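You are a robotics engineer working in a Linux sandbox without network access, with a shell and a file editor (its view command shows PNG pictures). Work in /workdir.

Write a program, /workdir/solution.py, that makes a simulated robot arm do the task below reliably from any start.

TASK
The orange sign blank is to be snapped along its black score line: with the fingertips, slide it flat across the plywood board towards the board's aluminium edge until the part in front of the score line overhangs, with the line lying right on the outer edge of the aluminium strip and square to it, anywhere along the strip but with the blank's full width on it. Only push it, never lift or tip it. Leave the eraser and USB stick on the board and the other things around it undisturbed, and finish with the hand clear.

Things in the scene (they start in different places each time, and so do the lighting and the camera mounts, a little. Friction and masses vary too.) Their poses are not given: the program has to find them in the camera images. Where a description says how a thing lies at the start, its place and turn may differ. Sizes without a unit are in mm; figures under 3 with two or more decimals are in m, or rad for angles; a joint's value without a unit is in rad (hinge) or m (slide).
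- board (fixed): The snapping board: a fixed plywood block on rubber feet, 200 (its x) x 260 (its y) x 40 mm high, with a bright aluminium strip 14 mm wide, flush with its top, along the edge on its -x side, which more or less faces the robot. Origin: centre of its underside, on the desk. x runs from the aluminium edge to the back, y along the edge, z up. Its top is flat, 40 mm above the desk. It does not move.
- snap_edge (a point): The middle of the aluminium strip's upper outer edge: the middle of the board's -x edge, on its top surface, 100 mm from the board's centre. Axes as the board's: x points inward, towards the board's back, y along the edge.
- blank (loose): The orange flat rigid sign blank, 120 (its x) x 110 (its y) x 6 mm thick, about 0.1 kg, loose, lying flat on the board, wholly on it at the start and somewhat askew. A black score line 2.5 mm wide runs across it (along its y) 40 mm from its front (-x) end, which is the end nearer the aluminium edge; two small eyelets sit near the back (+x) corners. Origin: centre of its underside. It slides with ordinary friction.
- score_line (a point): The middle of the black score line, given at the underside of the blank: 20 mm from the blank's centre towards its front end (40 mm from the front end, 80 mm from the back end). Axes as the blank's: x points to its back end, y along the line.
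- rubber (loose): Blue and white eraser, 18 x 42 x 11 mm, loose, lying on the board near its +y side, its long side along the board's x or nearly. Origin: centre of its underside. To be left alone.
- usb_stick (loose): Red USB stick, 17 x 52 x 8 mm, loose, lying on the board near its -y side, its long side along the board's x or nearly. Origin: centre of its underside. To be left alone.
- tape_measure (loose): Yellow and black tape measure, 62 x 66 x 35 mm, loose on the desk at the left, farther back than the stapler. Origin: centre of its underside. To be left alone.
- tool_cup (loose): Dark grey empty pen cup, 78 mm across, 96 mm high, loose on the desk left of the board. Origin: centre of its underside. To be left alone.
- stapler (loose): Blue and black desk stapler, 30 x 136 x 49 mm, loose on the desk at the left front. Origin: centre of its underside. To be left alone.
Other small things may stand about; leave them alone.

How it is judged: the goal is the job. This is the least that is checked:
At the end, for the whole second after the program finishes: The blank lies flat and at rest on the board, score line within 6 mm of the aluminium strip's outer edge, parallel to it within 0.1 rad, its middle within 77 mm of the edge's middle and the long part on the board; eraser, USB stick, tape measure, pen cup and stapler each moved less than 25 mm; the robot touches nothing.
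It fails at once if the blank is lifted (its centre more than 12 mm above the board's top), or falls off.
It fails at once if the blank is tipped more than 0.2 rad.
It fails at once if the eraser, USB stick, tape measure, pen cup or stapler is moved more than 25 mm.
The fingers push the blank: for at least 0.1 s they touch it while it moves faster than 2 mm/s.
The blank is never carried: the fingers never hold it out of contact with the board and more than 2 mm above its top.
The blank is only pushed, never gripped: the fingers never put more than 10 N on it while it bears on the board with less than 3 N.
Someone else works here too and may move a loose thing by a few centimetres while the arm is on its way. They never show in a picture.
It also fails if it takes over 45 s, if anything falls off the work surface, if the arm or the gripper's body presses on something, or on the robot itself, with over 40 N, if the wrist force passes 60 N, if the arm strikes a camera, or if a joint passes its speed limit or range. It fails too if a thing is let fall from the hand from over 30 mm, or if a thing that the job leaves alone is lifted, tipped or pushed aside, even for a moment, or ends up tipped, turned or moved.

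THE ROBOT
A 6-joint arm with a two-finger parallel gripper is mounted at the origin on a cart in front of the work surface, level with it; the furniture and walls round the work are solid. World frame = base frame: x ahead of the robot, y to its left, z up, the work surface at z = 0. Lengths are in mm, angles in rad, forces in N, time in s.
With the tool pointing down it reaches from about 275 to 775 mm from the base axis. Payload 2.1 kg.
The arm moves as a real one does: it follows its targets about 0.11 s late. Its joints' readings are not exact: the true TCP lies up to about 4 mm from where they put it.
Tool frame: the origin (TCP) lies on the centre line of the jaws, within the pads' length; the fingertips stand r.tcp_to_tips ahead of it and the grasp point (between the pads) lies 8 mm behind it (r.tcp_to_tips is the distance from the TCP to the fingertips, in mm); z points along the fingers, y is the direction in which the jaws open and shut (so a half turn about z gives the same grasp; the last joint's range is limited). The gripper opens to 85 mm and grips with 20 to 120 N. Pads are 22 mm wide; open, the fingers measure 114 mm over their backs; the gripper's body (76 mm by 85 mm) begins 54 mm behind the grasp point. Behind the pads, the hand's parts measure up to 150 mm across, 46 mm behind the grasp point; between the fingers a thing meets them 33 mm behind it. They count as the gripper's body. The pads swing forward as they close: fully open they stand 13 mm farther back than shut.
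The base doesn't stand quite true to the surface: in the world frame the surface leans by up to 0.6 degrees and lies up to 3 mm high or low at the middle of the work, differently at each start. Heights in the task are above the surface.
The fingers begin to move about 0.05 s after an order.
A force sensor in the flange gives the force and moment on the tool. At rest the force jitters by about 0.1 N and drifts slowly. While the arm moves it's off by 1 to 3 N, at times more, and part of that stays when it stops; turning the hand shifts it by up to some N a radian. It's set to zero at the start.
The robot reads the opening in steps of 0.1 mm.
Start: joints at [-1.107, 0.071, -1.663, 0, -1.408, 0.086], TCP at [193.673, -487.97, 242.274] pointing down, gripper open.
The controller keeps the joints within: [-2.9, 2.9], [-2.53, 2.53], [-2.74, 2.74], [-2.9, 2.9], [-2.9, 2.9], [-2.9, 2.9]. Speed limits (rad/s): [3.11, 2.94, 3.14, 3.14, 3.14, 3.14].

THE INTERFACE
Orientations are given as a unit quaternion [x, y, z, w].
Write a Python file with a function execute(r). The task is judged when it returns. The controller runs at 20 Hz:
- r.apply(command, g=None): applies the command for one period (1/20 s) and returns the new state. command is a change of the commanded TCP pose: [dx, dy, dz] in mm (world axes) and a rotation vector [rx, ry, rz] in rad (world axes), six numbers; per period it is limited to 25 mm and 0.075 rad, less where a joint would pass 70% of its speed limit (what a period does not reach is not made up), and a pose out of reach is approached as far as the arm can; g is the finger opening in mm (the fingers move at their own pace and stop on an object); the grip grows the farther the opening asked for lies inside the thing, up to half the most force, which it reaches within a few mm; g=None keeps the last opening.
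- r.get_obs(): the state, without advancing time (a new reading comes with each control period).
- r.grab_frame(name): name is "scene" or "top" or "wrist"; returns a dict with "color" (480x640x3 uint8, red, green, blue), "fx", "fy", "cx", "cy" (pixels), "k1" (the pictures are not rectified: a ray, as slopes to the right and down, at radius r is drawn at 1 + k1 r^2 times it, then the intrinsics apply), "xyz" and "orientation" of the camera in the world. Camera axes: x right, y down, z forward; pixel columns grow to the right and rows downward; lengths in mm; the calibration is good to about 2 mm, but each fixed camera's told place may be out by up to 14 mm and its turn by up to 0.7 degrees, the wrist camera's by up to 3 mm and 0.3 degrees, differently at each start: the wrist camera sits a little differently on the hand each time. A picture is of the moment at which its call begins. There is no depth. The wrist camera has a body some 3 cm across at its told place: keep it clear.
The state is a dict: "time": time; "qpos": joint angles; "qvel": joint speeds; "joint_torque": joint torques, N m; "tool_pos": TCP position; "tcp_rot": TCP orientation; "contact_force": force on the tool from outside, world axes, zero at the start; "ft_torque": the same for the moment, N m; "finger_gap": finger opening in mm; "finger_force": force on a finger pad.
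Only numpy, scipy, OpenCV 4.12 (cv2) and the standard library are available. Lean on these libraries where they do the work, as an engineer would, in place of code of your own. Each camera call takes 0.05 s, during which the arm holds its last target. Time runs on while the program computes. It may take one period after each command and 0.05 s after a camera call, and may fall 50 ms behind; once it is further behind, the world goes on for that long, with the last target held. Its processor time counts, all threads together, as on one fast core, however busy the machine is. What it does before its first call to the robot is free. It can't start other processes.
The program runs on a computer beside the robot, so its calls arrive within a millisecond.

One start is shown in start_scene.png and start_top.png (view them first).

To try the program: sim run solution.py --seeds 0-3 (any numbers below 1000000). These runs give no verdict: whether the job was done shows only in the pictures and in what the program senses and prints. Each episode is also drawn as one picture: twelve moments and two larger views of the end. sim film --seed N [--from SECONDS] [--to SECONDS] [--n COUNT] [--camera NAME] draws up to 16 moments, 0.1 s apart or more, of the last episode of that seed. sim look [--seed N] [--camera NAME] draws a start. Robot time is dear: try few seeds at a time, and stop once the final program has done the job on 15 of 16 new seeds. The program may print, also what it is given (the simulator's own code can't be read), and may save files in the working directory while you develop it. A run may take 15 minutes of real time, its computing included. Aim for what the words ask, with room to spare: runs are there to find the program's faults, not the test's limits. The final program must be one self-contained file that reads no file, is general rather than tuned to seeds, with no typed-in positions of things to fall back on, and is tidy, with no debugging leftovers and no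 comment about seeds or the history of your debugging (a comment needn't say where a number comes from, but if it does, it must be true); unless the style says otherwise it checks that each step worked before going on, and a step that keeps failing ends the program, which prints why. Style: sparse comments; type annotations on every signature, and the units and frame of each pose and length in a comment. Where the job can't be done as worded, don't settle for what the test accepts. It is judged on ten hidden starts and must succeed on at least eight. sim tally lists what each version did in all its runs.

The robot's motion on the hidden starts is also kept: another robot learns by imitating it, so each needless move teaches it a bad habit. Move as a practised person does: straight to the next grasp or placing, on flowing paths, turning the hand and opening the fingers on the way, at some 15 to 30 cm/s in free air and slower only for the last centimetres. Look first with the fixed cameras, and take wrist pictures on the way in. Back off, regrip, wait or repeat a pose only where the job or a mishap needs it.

View /workdir/start_scene.png

View /workdir/start_top.png

```bash
cd /workdir; ls -la; sim --help; sim run --help; sim look --help; sim film --help; nproc; python3 -c "import sys;print(sys.version)"
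```

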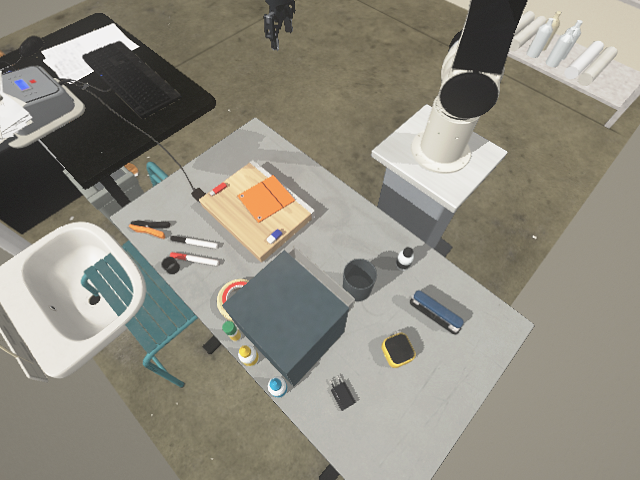

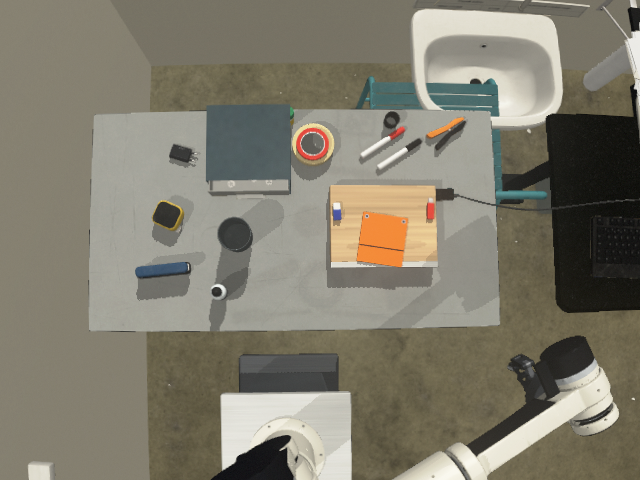

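```text
total 808
drwxr-xr-x  3 agent agent   4096 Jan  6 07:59 .
drwxr-xr-x 23 root  root    4096 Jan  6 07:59 ..
drwxr-xr-x  2 agent agent   4096 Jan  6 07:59 pics
-rw-r--r--  1 agent agent 427655 Jan  1  1970 start_scene.png
-rw-r--r--  1 agent agent 383960 Jan  1  1970 start_top.png
usage: sim [-h] {run,look,film,tally} ...

positional arguments:
  {run,look,film,tally}

options:
  -h, --help            show this help message and exit
usage: sim run [-h] [--seeds SEEDS] [--film] program

positional arguments:
  program

options:
  -h, --help     show this help message and exit
  --seeds SEEDS
  --film
usage: sim look [-h] [--seed SEED] [--camera CAMERA]

options:
  -h, --help       show this help message and exit
  --seed SEED
  --camera CAMERA
usage: sim film [-h] [--seed SEED] [--from START] [--to STOP] [--n N]
                [--camera CAMERA]

options:
  -h, --help       show this help message and exit
  --seed SEED
  --from START
  --to STOP
  --n N
  --camera CAMERA
4
3.13.15 (main, Aug  5 2026, 12:25:43) [GCC 15.3.0]
```

```bash
cd /workdir; mkdir -p dev; cat > dev/probe.py <<'E'
import pickle, time, numpy as np, os
def execute(r):
    o=r.get_obs()
    fr={n:r.grab_frame(n) for n in ("top","scene","wrist")}
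    print(o, r.tcp_to_tips, [a for a in dir(r) if not a.startswith('_')])
    for n,f in fr.items(): print(n,{k:v for k,v in f.items() if k!='color'})
    i=len([f for f in os.listdir('/workdir/dev') if f.startswith('start')])
    pickle.dump((o,fr),open(f'/workdir/dev/start{i}.pkl','wb'))
E
sim run dev/probe.py --seeds 0; ls dev pics
```

```text
seed 0: ran (1.45 s)
  peaks (forces smoothed over 0.04 s; joint_speed as a share of its limit): {'wrist_N': 0.02, 'joint_speed': 0.0}
  printed:
    {'time': 0.0, 'qpos': array([-1.10650715e+00,  7.09416040e-02, -1.66373100e+00,  7.22116843e-05,
           -1.40771092e+00,  8.64776000e-02]), 'qvel': array([ 1.05307724e-03, -7.18719814e-04, -2.10750053e-03, -1.05134294e-03,
           -2.10696108e-03,  3.04127722e-05]), 'joint_torque': array([-6.85746031e-02, -2.40188049e+01,  2.14291430e+01, -7.86417089e-01,
            2.59817731e-02,  4.99263297e-03]), 'tool_pos': array([ 193.60371415, -487.79090818,  241.87674805]), 'tcp_rot': array([ 8.27307722e-01, -5.61748854e-01, -3.27721181e-04, -2.24139251e-04]), 'contact_force': array([0., 0., 0.]), 'ft_torque': array([-6.00675811e-05, -8.45170056e-04,  5.11252156e-04]), 'finger_force': 0.0, 'finger_gap': 85.38699999999999} 11.0 ['Unreachable', 'apply', 'get_obs', 'grab_frame', 'tcp_to_tips']
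    top {'fx': 564.1345457389351, 'fy': 564.1345457389351, 'cx': 306.4946536814308, 'cy': 243.58390261321898, 'k1': -0.17084267915830603, 'xyz': array([ 429.88628252,  -27.93173326, 1373.85061425]), 'orientation': array([-0.70557689,  0.70781195, -0.02247392,  0.02565988])}
    scene {'fx': 366.4388992415696, 'fy': 366.4388992415696, 'cx': 322.3526840171651, 'cy': 234.06982478896984, 'k1': -0.014484289614878314, 'xyz': array([846.99094279, 249.60884274, 860.82232196]), 'orientation': array([ 0.4105435 ,  0.87247626, -0.23920093, -0.11411452])}
    wrist {'fx': 443.2706231923846, 'fy': 443.2706231923846, 'cx': 314.3943508807502, 'cy': 241.51330254552715, 'k1': -0.011989211296684203, 'xyz': array([ 234.5844064 , -557.47880448,  374.11317559]), 'orientation': array([-0.18528425,  0.96960298,  0.1570041 , -0.02982477])}
1 run
dev:
probe.py
start0.pkl

pics:
```

```bash
cd /workdir; sim run dev/probe.py --seeds 1-7 | grep -E "seed|top|scene|wrist \{"; ls dev pics; cat > dev/v.py <<'E'
import pickle,cv2,numpy as np
T=[];S=[]
for i in range(8):
    o,fr=pickle.load(open(f'/workdir/dev/start{i}.pkl','rb'))
    T.append(fr['top']['color']);S.append(fr['scene']['color'])
for n,A in(('T',T),('S',S)):
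    cv2.imwrite(f'/workdir/dev/{n}.png',np.vstack([np.hstack(A[:3]),np.hstack(A[3:6]),np.hstack(A[6:]+[fr['wrist']['color']])])[...,::-1])
E
python3 dev/v.py
```

View /workdir/dev/T.png

View /workdir/dev/S.png

```text
seed 1: ran (1.45 s)
    top {'fx': 564.1345457389351, 'fy': 564.1345457389351, 'cx': 306.4946536814308, 'cy': 243.58390261321898, 'k1': -0.17084267915830603, 'xyz': array([ 430.79425363,  -27.21096185, 1360.78058138]), 'orientation': array([-0.70024804,  0.7136709 , -0.01329563,  0.01223719])}
    scene {'fx': 366.4388992415696, 'fy': 366.4388992415696, 'cx': 322.3526840171651, 'cy': 234.06982478896984, 'k1': -0.014484289614878314, 'xyz': array([873.51052667, 275.58300765, 848.2739616 ]), 'orientation': array([ 0.39004603,  0.88536248, -0.229867  , -0.10563399])}
    wrist {'fx': 443.2706231923846, 'fy': 443.2706231923846, 'cx': 314.3943508807502, 'cy': 241.51330254552715, 'k1': -0.011989211296684203, 'xyz': array([ 234.62950263, -557.58096237,  374.3636236 ]), 'orientation': array([-0.18529107,  0.96963613,  0.15680188, -0.02976845])}
seed 2: ran (1.45 s)
    top {'fx': 564.1345457389351, 'fy': 564.1345457389351, 'cx': 306.4946536814308, 'cy': 243.58390261321898, 'k1': -0.17084267915830603, 'xyz': array([ 410.35685612,  -49.00346327, 1397.25395453]), 'orientation': array([-0.69555412,  0.71756141, -0.02062881,  0.02974123])}
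    scene {'fx': 366.4388992415696, 'fy': 366.4388992415696, 'cx': 322.3526840171651, 'cy': 234.06982478896984, 'k1': -0.014484289614878314, 'xyz': array([838.10039935, 254.58708235, 859.29472628]), 'orientation': array([ 0.38666975,  0.88731243, -0.22730166, -0.10722462])}
    wrist {'fx': 443.2706231923846, 'fy': 443.2706231923846, 'cx': 314.3943508807502, 'cy': 241.51330254552715, 'k1': -0.011989211296684203, 'xyz': array([ 234.62650492, -557.57730087,  374.3705145 ]), 'orientation': array([-0.18529418,  0.96963552,  0.15680213, -0.02976762])}
seed 3: ran (1.45 s)
    top {'fx': 564.1345457389351, 'fy': 564.1345457389351, 'cx': 306.4946536814308, 'cy': 243.58390261321898, 'k1': -0.17084267915830603, 'xyz': array([ 413.3396831 ,  -43.23521809, 1388.06766358]), 'orientation': array([-0.70242643,  0.7110832 , -0.02141869,  0.02233886])}
    scene {'fx': 366.4388992415696, 'fy': 366.4388992415696, 'cx': 322.3526840171651, 'cy': 234.06982478896984, 'k1': -0.014484289614878314, 'xyz': array([843.2044818 , 271.54102129, 864.02585084]), 'orientation': array([ 0.39904992,  0.88119591, -0.23066559, -0.1051015 ])}
    wrist {'fx': 443.2706231923846, 'fy': 443.2706231923846, 'cx': 314.3943508807502, 'cy': 241.51330254552715, 'k1': -0.011989211296684203, 'xyz': array([ 234.62128903, -557.55259008,  374.55945651]), 'orientation': array([-0.18530214,  0.96966062,  0.15664599, -0.0297227 ])}
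seed 4: ran (1.45 s)
    top {'fx': 564.1345457389351, 'fy': 564.1345457389351, 'cx': 306.4946536814308, 'cy': 243.58390261321898, 'k1': -0.17084267915830603, 'xyz': array([ 431.31695611,  -28.52080809, 1356.7818174 ]), 'orientation': array([-0.69321139,  0.71999414, -0.02583643,  0.01997211])}
    scene {'fx': 366.4388992415696, 'fy': 366.4388992415696, 'cx': 322.3526840171651, 'cy': 234.06982478896984, 'k1': -0.014484289614878314, 'xyz': array([862.58313325, 283.96468339, 880.74906424]), 'orientation': array([ 0.37680933,  0.88871877, -0.23852042, -0.10630936])}
    wrist {'fx': 443.2706231923846, 'fy': 443.2706231923846, 'cx': 314.3943508807502, 'cy': 241.51330254552715, 'k1': -0.011989211296684203, 'xyz': array([ 234.56925161, -557.45785512,  374.31558837]), 'orientation': array([-0.18528927,  0.9696287 ,  0.15684748, -0.02978143])}
seed 5: ran (1.45 s)
    top {'fx': 564.1345457389351, 'fy': 564.1345457389351, 'cx': 306.4946536814308, 'cy': 243.58390261321898, 'k1': -0.17084267915830603, 'xyz': array([ 400.55054306,  -44.07935727, 1384.86383687]), 'orientation': array([-0.69750328,  0.71551459, -0.02573149,  0.02942678])}
    scene {'fx': 366.4388992415696, 'fy': 366.4388992415696, 'cx': 322.3526840171651, 'cy': 234.06982478896984, 'k1': -0.014484289614878314, 'xyz': array([857.71859999, 279.76278417, 856.3557816 ]), 'orientation': array([ 0.38088579,  0.88728384, -0.23933311, -0.10184825])}
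    wrist {'fx': 443.2706231923846, 'fy': 443.2706231923846, 'cx': 314.3943508807502, 'cy': 241.51330254552715, 'k1': -0.011989211296684203, 'xyz': array([ 234.62736244, -557.57629805,  374.3681907 ]), 'orientation': array([-0.18529406,  0.96963557,  0.15680202, -0.02976731])}
seed 6: ran (1.45 s)
    top {'fx': 564.1345457389351, 'fy': 564.1345457389351, 'cx': 306.4946536814308, 'cy': 243.58390261321898, 'k1': -0.17084267915830603, 'xyz': array([ 414.47212473,  -51.32667156, 1395.40747126]), 'orientation': array([ 0.71626886, -0.69719393,  0.02041766, -0.02150971])}
    scene {'fx': 366.4388992415696, 'fy': 366.4388992415696, 'cx': 322.3526840171651, 'cy': 234.06982478896984, 'k1': -0.014484289614878314, 'xyz': array([872.7366175 , 287.47323664, 881.18351683]), 'orientation': array([ 0.39502952,  0.88061716, -0.24012521, -0.10394699])}
    wrist {'fx': 443.2706231923846, 'fy': 443.2706231923846, 'cx': 314.3943508807502, 'cy': 241.51330254552715, 'k1': -0.011989211296684203, 'xyz': array([ 234.56780199, -557.45573483,  374.31539003]), 'orientation': array([-0.18528959,  0.96962866,  0.15684735, -0.02978142])}
seed 7: ran (1.45 s)
    top {'fx': 564.1345457389351, 'fy': 564.1345457389351, 'cx': 306.4946536814308, 'cy': 243.58390261321898, 'k1': -0.17084267915830603, 'xyz': array([ 412.46698166,  -34.29916115, 1360.10052367]), 'orientation': array([-0.70253526,  0.71090241, -0.02870226,  0.01543213])}
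    scene {'fx': 366.4388992415696, 'fy': 366.4388992415696, 'cx': 322.3526840171651, 'cy': 234.06982478896984, 'k1': -0.014484289614878314, 'xyz': array([826.77996364, 260.75463064, 853.88521595]), 'orientation': array([ 0.3779029 ,  0.88953203, -0.23578114, -0.10163379])}
    wrist {'fx': 443.2706231923846, 'fy': 443.2706231923846, 'cx': 314.3943508807502, 'cy': 241.51330254552715, 'k1': -0.011989211296684203, 'xyz': array([ 234.57253037, -557.45560979,  374.31757834]), 'orientation': array([-0.18529277,  0.96962801,  0.15684791, -0.02977995])}
dev:
probe.py
start0.pkl
start1.pkl
start2.pkl
start3.pkl
start4.pkl
start5.pkl
start6.pkl
start7.pkl

pics:
```

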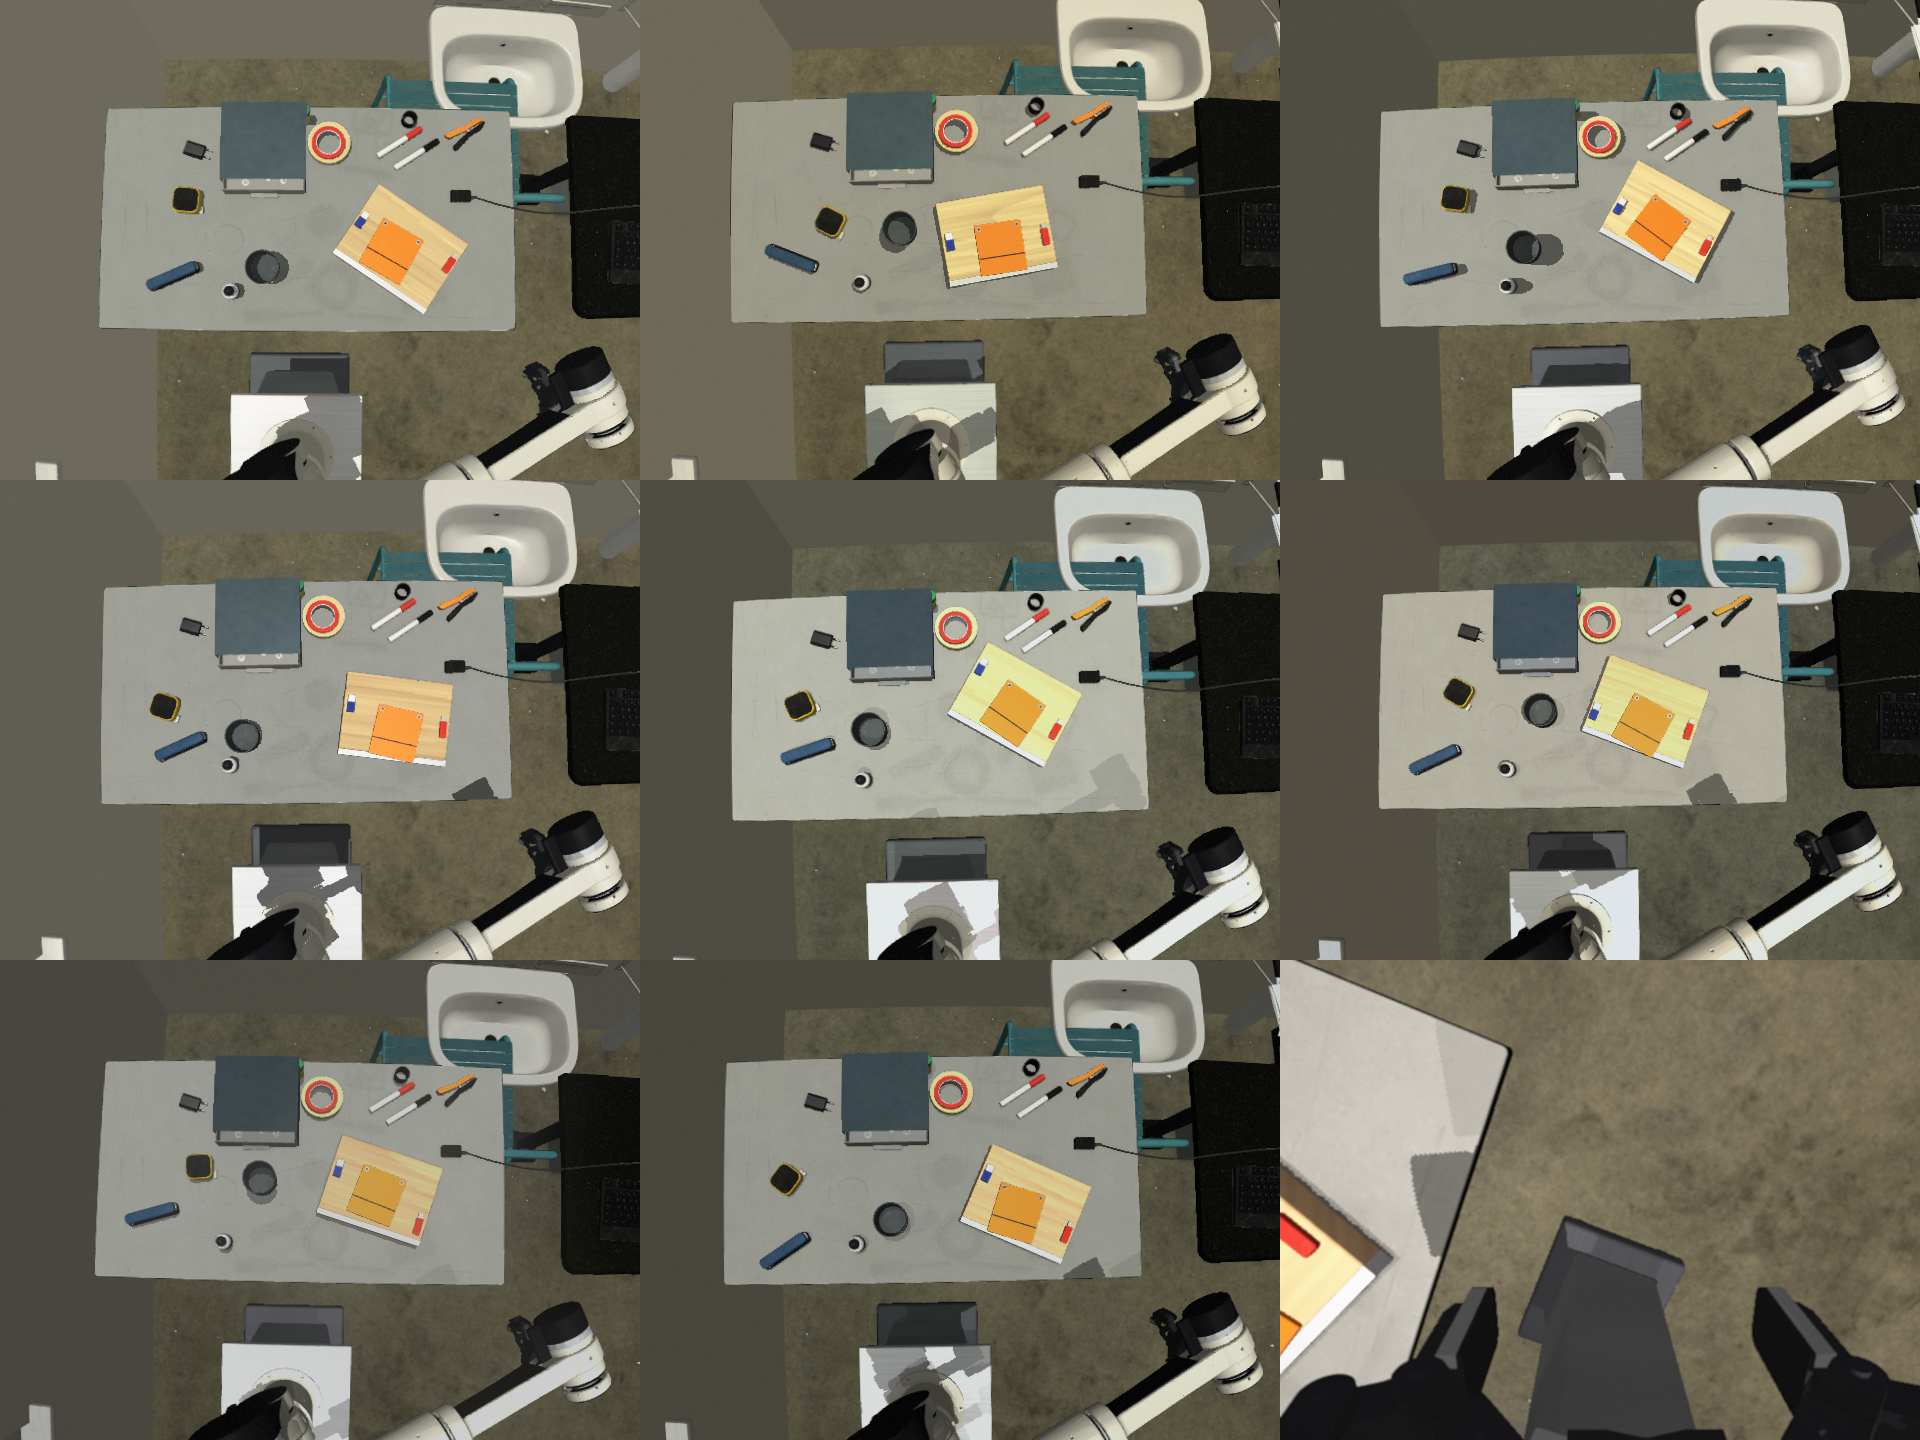

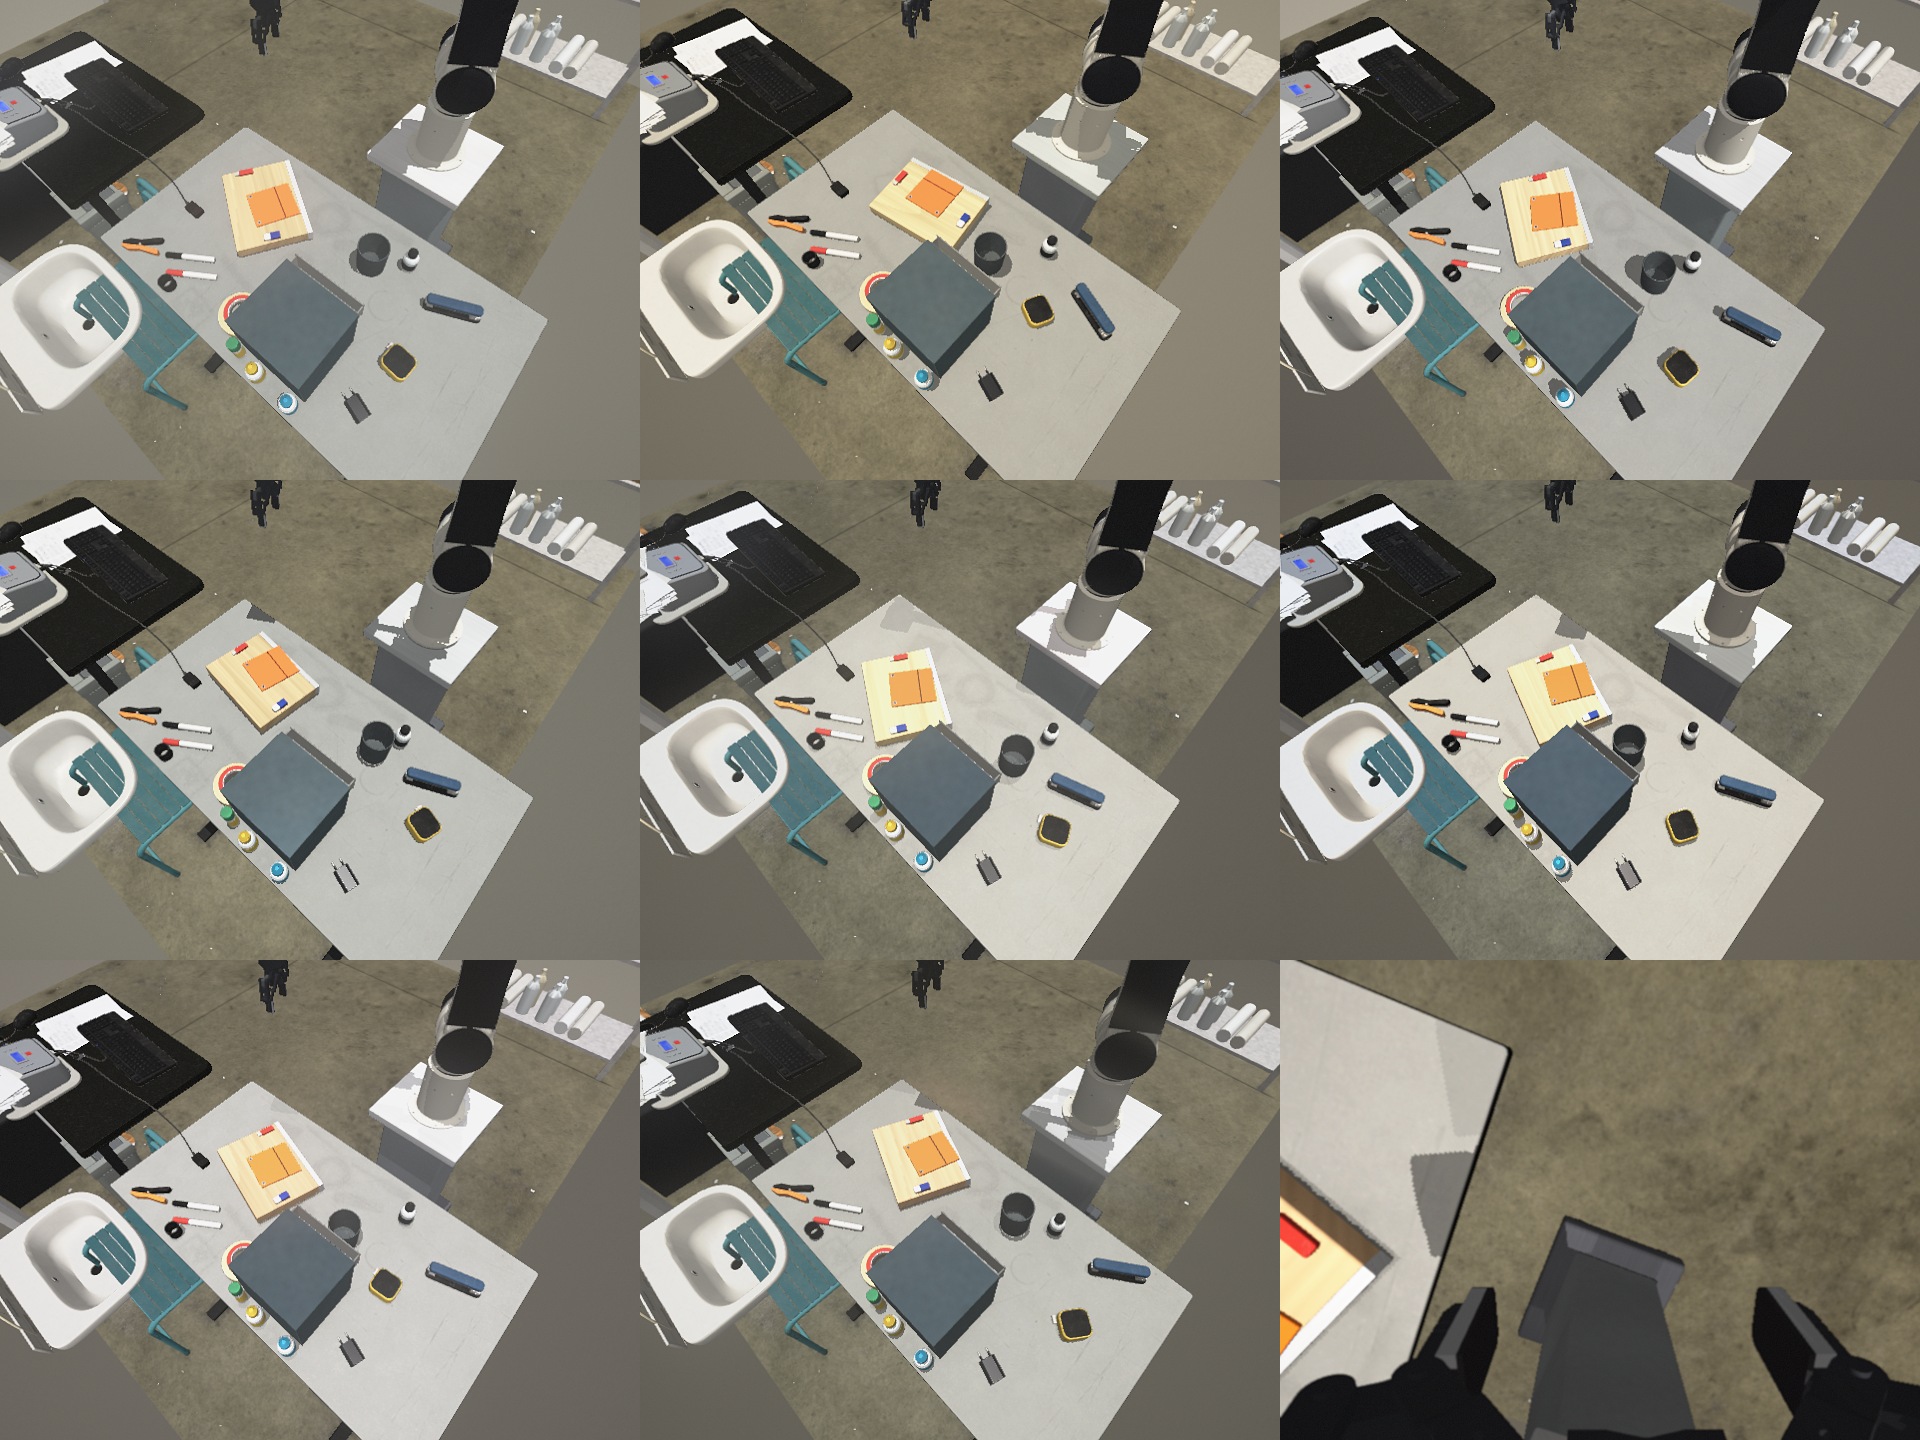

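```bash
cd /workdir; cat > dev/v2.py <<'E'
import pickle,cv2,numpy as np
from scipy.spatial.transform import Rotation as R
def proj(f,P):
    c=(P-f['xyz'])@R.from_quat(f['orientation']).as_matrix()
    s=c[...,:2]/c[...,2:]; s=s*(1+f['k1']*(s**2).sum(-1,keepdims=True))
    return s*[f['fx'],f['fy']]+[f['cx'],f['cy']]
def ray(f,uv):
    d=(np.array(uv,float)-[f['cx'],f['cy']])/f['fx'];s=d.copy()
    for _ in range(10): s=d/(1+f['k1']*s@s) if 0 else d/(1+f['k1']*(s@s))
    v=R.from_quat(f['orientation']).apply([*s,1]);return v/np.linalg.norm(v)
A=[];B=[]
for i in range(8):
    o,fr=pickle.load(open(f'/workdir/dev/start{i}.pkl','rb'))
    f=fr['top']
    X,Y=np.meshgrid(np.arange(780,330,-1.),np.arange(20,-460,-1.),indexing='ij')
    uv=proj(f,np.stack([X,Y,X*0+40],-1)).astype(np.float32)
    im=cv2.remap(f['color'],uv[...,0],uv[...,1],cv2.INTER_LINEAR);A.append(im)
    c=im.astype(float);B.append(np.clip(255*(c[...,0]-c[...,2])/(c[...,0]+1),0,255))
    if i==0:
        Rt=R.from_quat(o['tcp_rot']);print(Rt.inv().apply(fr['wrist']['xyz']-o['tool_pos']),(Rt.inv()*R.from_quat(fr['wrist']['orientation'])).as_matrix())
        for a,b in [((305,178),(296,260)),((306,102),(228,322)),((222,178),(358,313))]:
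            d1=ray(fr['top'],a);d2=ray(fr['scene'],b)
            t=np.linalg.lstsq(np.c_[d1,-d2],fr['scene']['xyz']-fr['top']['xyz'],rcond=None)[0]
            print(fr['top']['xyz']+t[0]*d1,fr['scene']['xyz']+t[1]*d2)
g=lambda A:np.vstack([np.hstack(A[:4]),np.hstack(A[4:])])
cv2.imwrite('dev/T.png',np.vstack([g(A)[...,::-1],np.dstack([g(B).astype(np.uint8)]*3)]))
E
python3 dev/v2.py
```

View /workdir/dev/T.png

```text
[  79.78517739  -12.38480779 -132.2997914 ] [[-2.22180781e-04 -9.49170689e-01 -3.14761740e-01]
 [ 9.99999917e-01 -1.03267570e-04 -3.94464115e-04]
 [ 3.41909096e-04 -3.14761802e-01  9.49170633e-01]]
[645.46203116 -20.13575886 216.17445918] [628.00065511   3.54394644 213.08236574]
[811.12304728 -22.66046835 210.26392492] [798.9486072  -10.51417603 206.33012448]
[645.75677494 152.40804375 221.06312958] [639.38050747 163.6300254  221.62465691]
```

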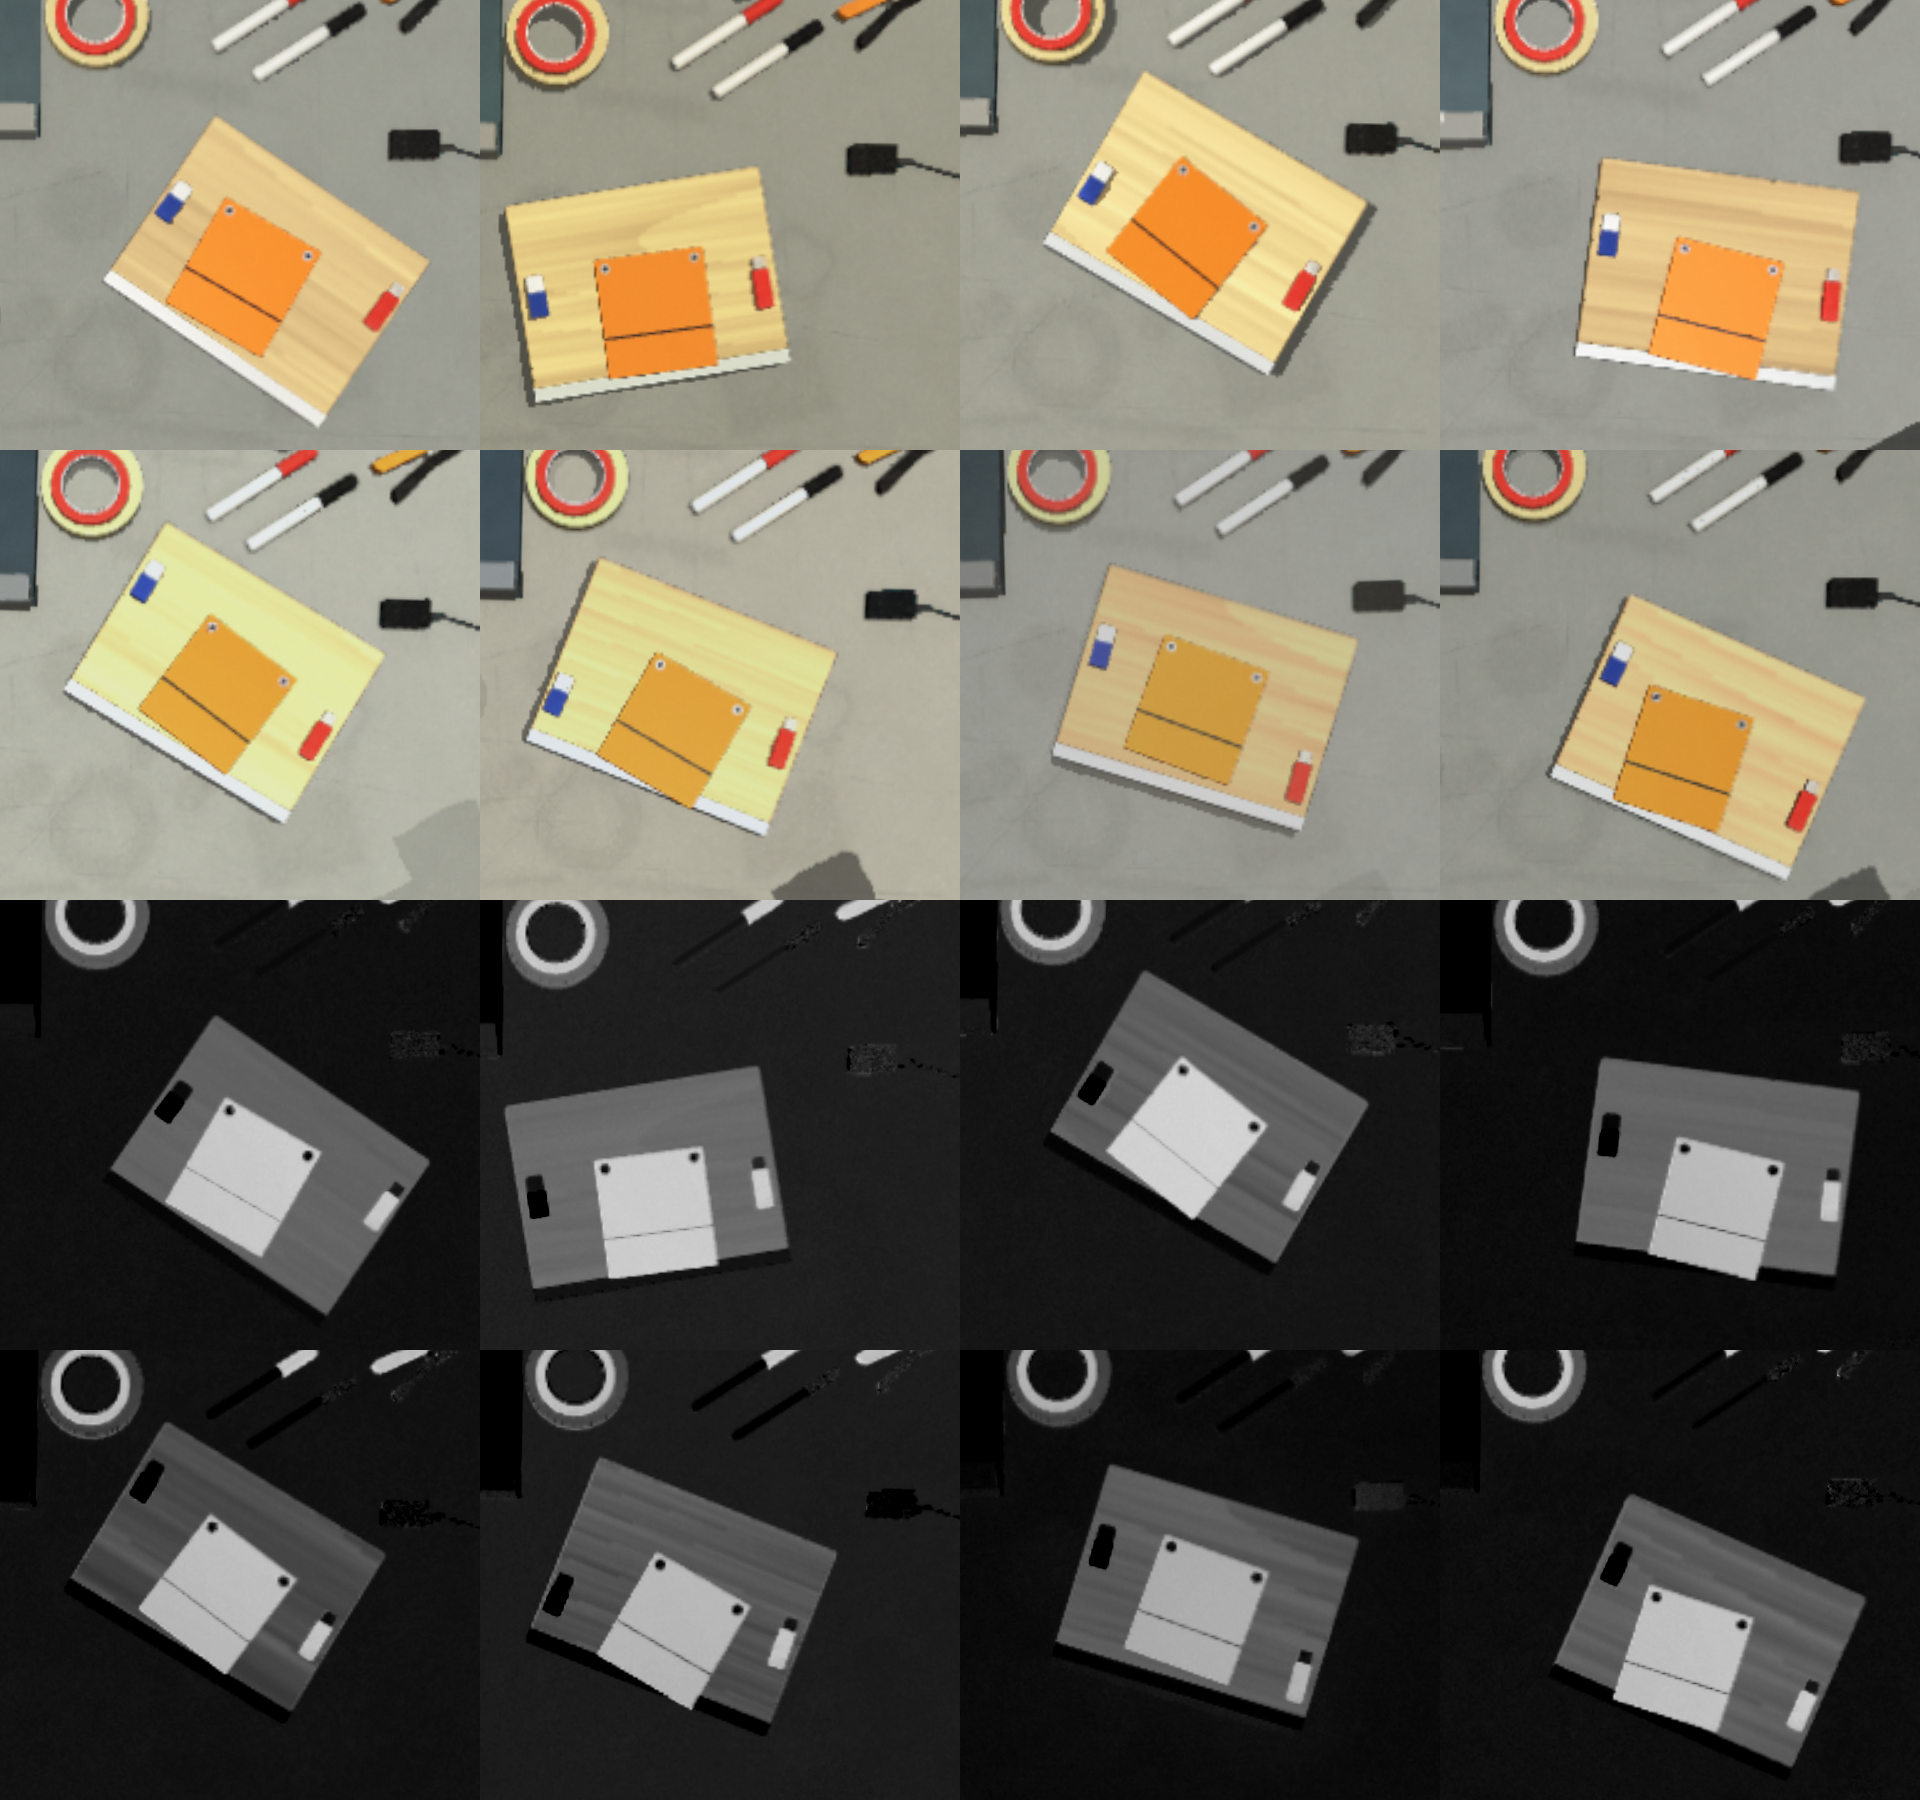

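```bash
cd /workdir; cat > dev/probe2.py <<'E'
import pickle, numpy as np, os, cv2
from scipy.spatial.transform import Rotation as R
def proj(f,P):
    c=(P-f['xyz'])@R.from_quat(f['orientation']).as_matrix()
    s=c[...,:2]/c[...,2:]; s=s*(1+f['k1']*(s**2).sum(-1,keepdims=True))
    return s*[f['fx'],f['fy']]+[f['cx'],f['cy']]
def execute(r):
    o=r.get_obs(); f=r.grab_frame('top')
    X,Y=np.meshgrid(np.arange(300,850,2.),np.arange(-550,100,2.))
    uv=proj(f,np.stack([X,Y,X*0+43],-1)).astype(np.float32)
    c=cv2.remap(f['color'],uv[...,0],uv[...,1],cv2.INTER_LINEAR).astype(float)
    w=(c[...,0]-c[...,2])/(c[...,0]+1)
    m=cv2.morphologyEx(((w>.6)&(c[...,0]>80)).astype(np.uint8),cv2.MORPH_CLOSE,np.ones((5,5)))
    cs=cv2.findContours(m,cv2.RETR_EXTERNAL,cv2.CHAIN_APPROX_NONE)[0]
    (u,v),_,a=cv2.minAreaRect(max(cs,key=cv2.contourArea))
    p=np.array([300+2*u,-550+2*v]); b=np.arctan2(p[1],p[0])
    a=(np.radians(a)-b+np.pi/4)%(np.pi/2)-np.pi/4+b
    goal=np.r_[p+83*np.array([np.cos(a),np.sin(a)]),62]
    p0=o['tool_pos'];R0=R.from_quat(o['tcp_rot']);R1=R.from_euler('z',a)*R.from_euler('x',np.pi)
    rv=(R1*R0.inv()).as_rotvec()
    C=np.array([p0,p0+(goal-p0)*[.5,.5,0],goal+[0,0,130],goal])
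    u=np.linspace(0,1,400)[:,None];P=(1-u)**3*C[0]+3*u*(1-u)**2*C[1]+3*u*u*(1-u)*C[2]+u**3*C[3]
    L=np.r_[0,np.cumsum(np.linalg.norm(np.diff(P,axis=0),axis=1))]
    T=3.4;cur=p0.copy();k0=0;frames=[];log=[];i=0
    while o['time']<T+.8:
        i+=1
        shot=o['time']>1.2 and i%4==0
        t=min((o['time']+(.075 if shot else .05))/T,1);s=(1-np.cos(np.pi*t))/2
        q=np.array([np.interp(s*L[-1],L,P[:,j]) for j in range(3)]);k=min(1,s/.7);k=k*k*(3-2*k)
        o=r.apply(np.r_[q-cur,rv*(k-k0)],70);cur=q;k0=k;log.append((o,q))
        if shot: frames.append((o,r.grab_frame('wrist')));o=r.get_obs()
    n=len([x for x in os.listdir('/workdir/dev') if x.startswith('app')])
    pickle.dump(dict(top=f,frames=frames,log=log,end={k:r.grab_frame(k) for k in('top','scene')}),open(f'/workdir/dev/app{n}.pkl','wb'))
    print(goal,a,o['tool_pos'],o['qpos'],o['contact_force'],o['finger_gap'])
E
sim run dev/probe2.py --seeds 0-5; cat > dev/v3.py <<'E'
import pickle,cv2,numpy as np,sys
d=pickle.load(open(f'/workdir/dev/app{sys.argv[1]}.pkl','rb'))
A=[f['color'] for o,f in d['frames']][:10]+[d['end']['top']['color'],d['end']['scene']['color']]
for o,f in d['frames']: print(round(o['time'],2),o['tool_pos'].round(1),f['xyz'].round(1))
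cv2.imwrite('dev/T.png',np.vstack([np.hstack(A[i:i+3]) for i in range(0,12,3)])[...,::-1])
E
python3 dev/v3.py 1
```

View /workdir/dev/T.png

```text
seed 0: ran (5.65 s)
  peaks (forces smoothed over 0.04 s; joint_speed as a share of its limit): {'wrist_N': 1.38, 'joint_speed': 0.15}
  printed:
    [ 575.02346036 -263.61955315   62.        ] -0.5224034157430166 [ 575.10667484 -263.7994048    62.42132926] [-3.58283133e-01  5.26166759e-01 -1.48613466e+00 -1.32291055e-04
     -1.12845925e+00  1.64194642e-01] [-6.81153412 -0.53127769  0.21771006] 70.03999999999999
seed 1: ran (5.65 s)
  peaks (forces smoothed over 0.04 s; joint_speed as a share of its limit): {'wrist_N': 1.5, 'joint_speed': 0.23}
  printed:
    [ 550.00116376 -143.99986281   62.        ] 0.13255153621045318 [ 550.01443507 -144.05520696   62.22472752] [-1.76355663e-01  3.60830892e-01 -1.70635337e+00  5.57114669e-05
     -1.07397817e+00 -2.63967144e-01] [2.33708642 7.97898907 0.05650044] 70.03999999999999
seed 2: ran (5.65 s)
  peaks (forces smoothed over 0.04 s; joint_speed as a share of its limit): {'wrist_N': 1.46, 'joint_speed': 0.16}
  printed:
    [ 606.98284445 -258.38624566   62.        ] -0.6747408906274567 [ 606.98152772 -258.44654489   62.22420942] [-3.33663137e-01  5.98501305e-01 -1.38519420e+00 -2.19140704e-04
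     -1.15747924e+00  3.41166732e-01] [0.41357698 0.77937142 0.45960331] 70.03999999999999
seed 3: ran (5.65 s)
  peaks (forces smoothed over 0.04 s; joint_speed as a share of its limit): {'wrist_N': 1.31, 'joint_speed': 0.19}
  printed:
    [ 552.69832728 -275.42454938   62.        ] -0.2449785960380999 [ 552.68763288 -275.44802873   62.04908716] [-3.88831764e-01  4.87526800e-01 -1.53985771e+00 -6.57896576e-05
     -1.11410022e+00 -1.43830730e-01] [-1.97691688  0.64640088 -0.15439557] 70.03999999999999
seed 4: ran (5.65 s)
  peaks (forces smoothed over 0.04 s; joint_speed as a share of its limit): {'wrist_N': 1.46, 'joint_speed': 0.16}
  printed:
    [ 602.20000122 -246.39997802   62.        ] -0.6435011455134731 [ 602.278813   -246.5939401    62.28762843] [-3.18776583e-01  5.74430630e-01 -1.41912315e+00 -2.57220806e-04
     -1.14750568e+00  3.24825796e-01] [ 2.62997215 -1.36159913  0.40591911] 70.03999999999999
seed 5: ran (5.65 s)
  peaks (forces smoothed over 0.04 s; joint_speed as a share of its limit): {'wrist_N': 1.43, 'joint_speed': 0.17}
  printed:
    [ 571.45877357 -214.75175891   62.        ] -0.5302157988007644 [ 571.46731954 -214.81315534   62.2258295 ] [-2.85127224e-01  4.68836159e-01 -1.56475241e+00 -2.08337906e-04
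     -1.10758318e+00  2.45174603e-01] [-2.01812075 -1.73171179  0.12080899] 70.03999999999999
seed 0 drawn, picture: /workdir/pics/film_14_0.png
seed 1 drawn, picture: /workdir/pics/film_14_1.png
seed 2 drawn, picture: /workdir/pics/film_14_2.png
seed 3 drawn, picture: /workdir/pics/film_14_3.png
seed 4 drawn, picture: /workdir/pics/film_14_4.png
seed 5 drawn, picture: /workdir/pics/film_14_5.png
6 run
1.45 [ 357.  -396.6  231.1] [ 413.9 -453.8  363.5]
1.7 [ 409.7 -367.4  221.5] [ 473.  -417.3  353.9]
1.95 [ 463.1 -337.7  206.8] [ 531.  -381.1  339.2]
2.2 [ 513.1 -310.   186.4] [ 582.8 -350.3  318.8]
2.45 [ 555.6 -286.4  159.7] [ 625.5 -326.5  292.1]
2.7 [ 586.  -269.5  127.8] [ 655.9 -309.6  260.1]
2.95 [ 601.7 -261.1   96.1] [ 671.7 -301.3  228.4]
3.2 [ 607.  -259.1   73.4] [ 676.8 -299.2  205.9]
3.45 [ 607.  -258.6   63.1] [ 677.  -298.8  195.4]
3.7 [ 607.2 -258.6   62.6] [ 677.1 -298.7  195. ]
3.95 [ 607.  -258.5   62.4] [ 677.  -298.6  194.8]
4.2 [ 607.  -258.4   62.2] [ 677.  -298.6  194.6]
```

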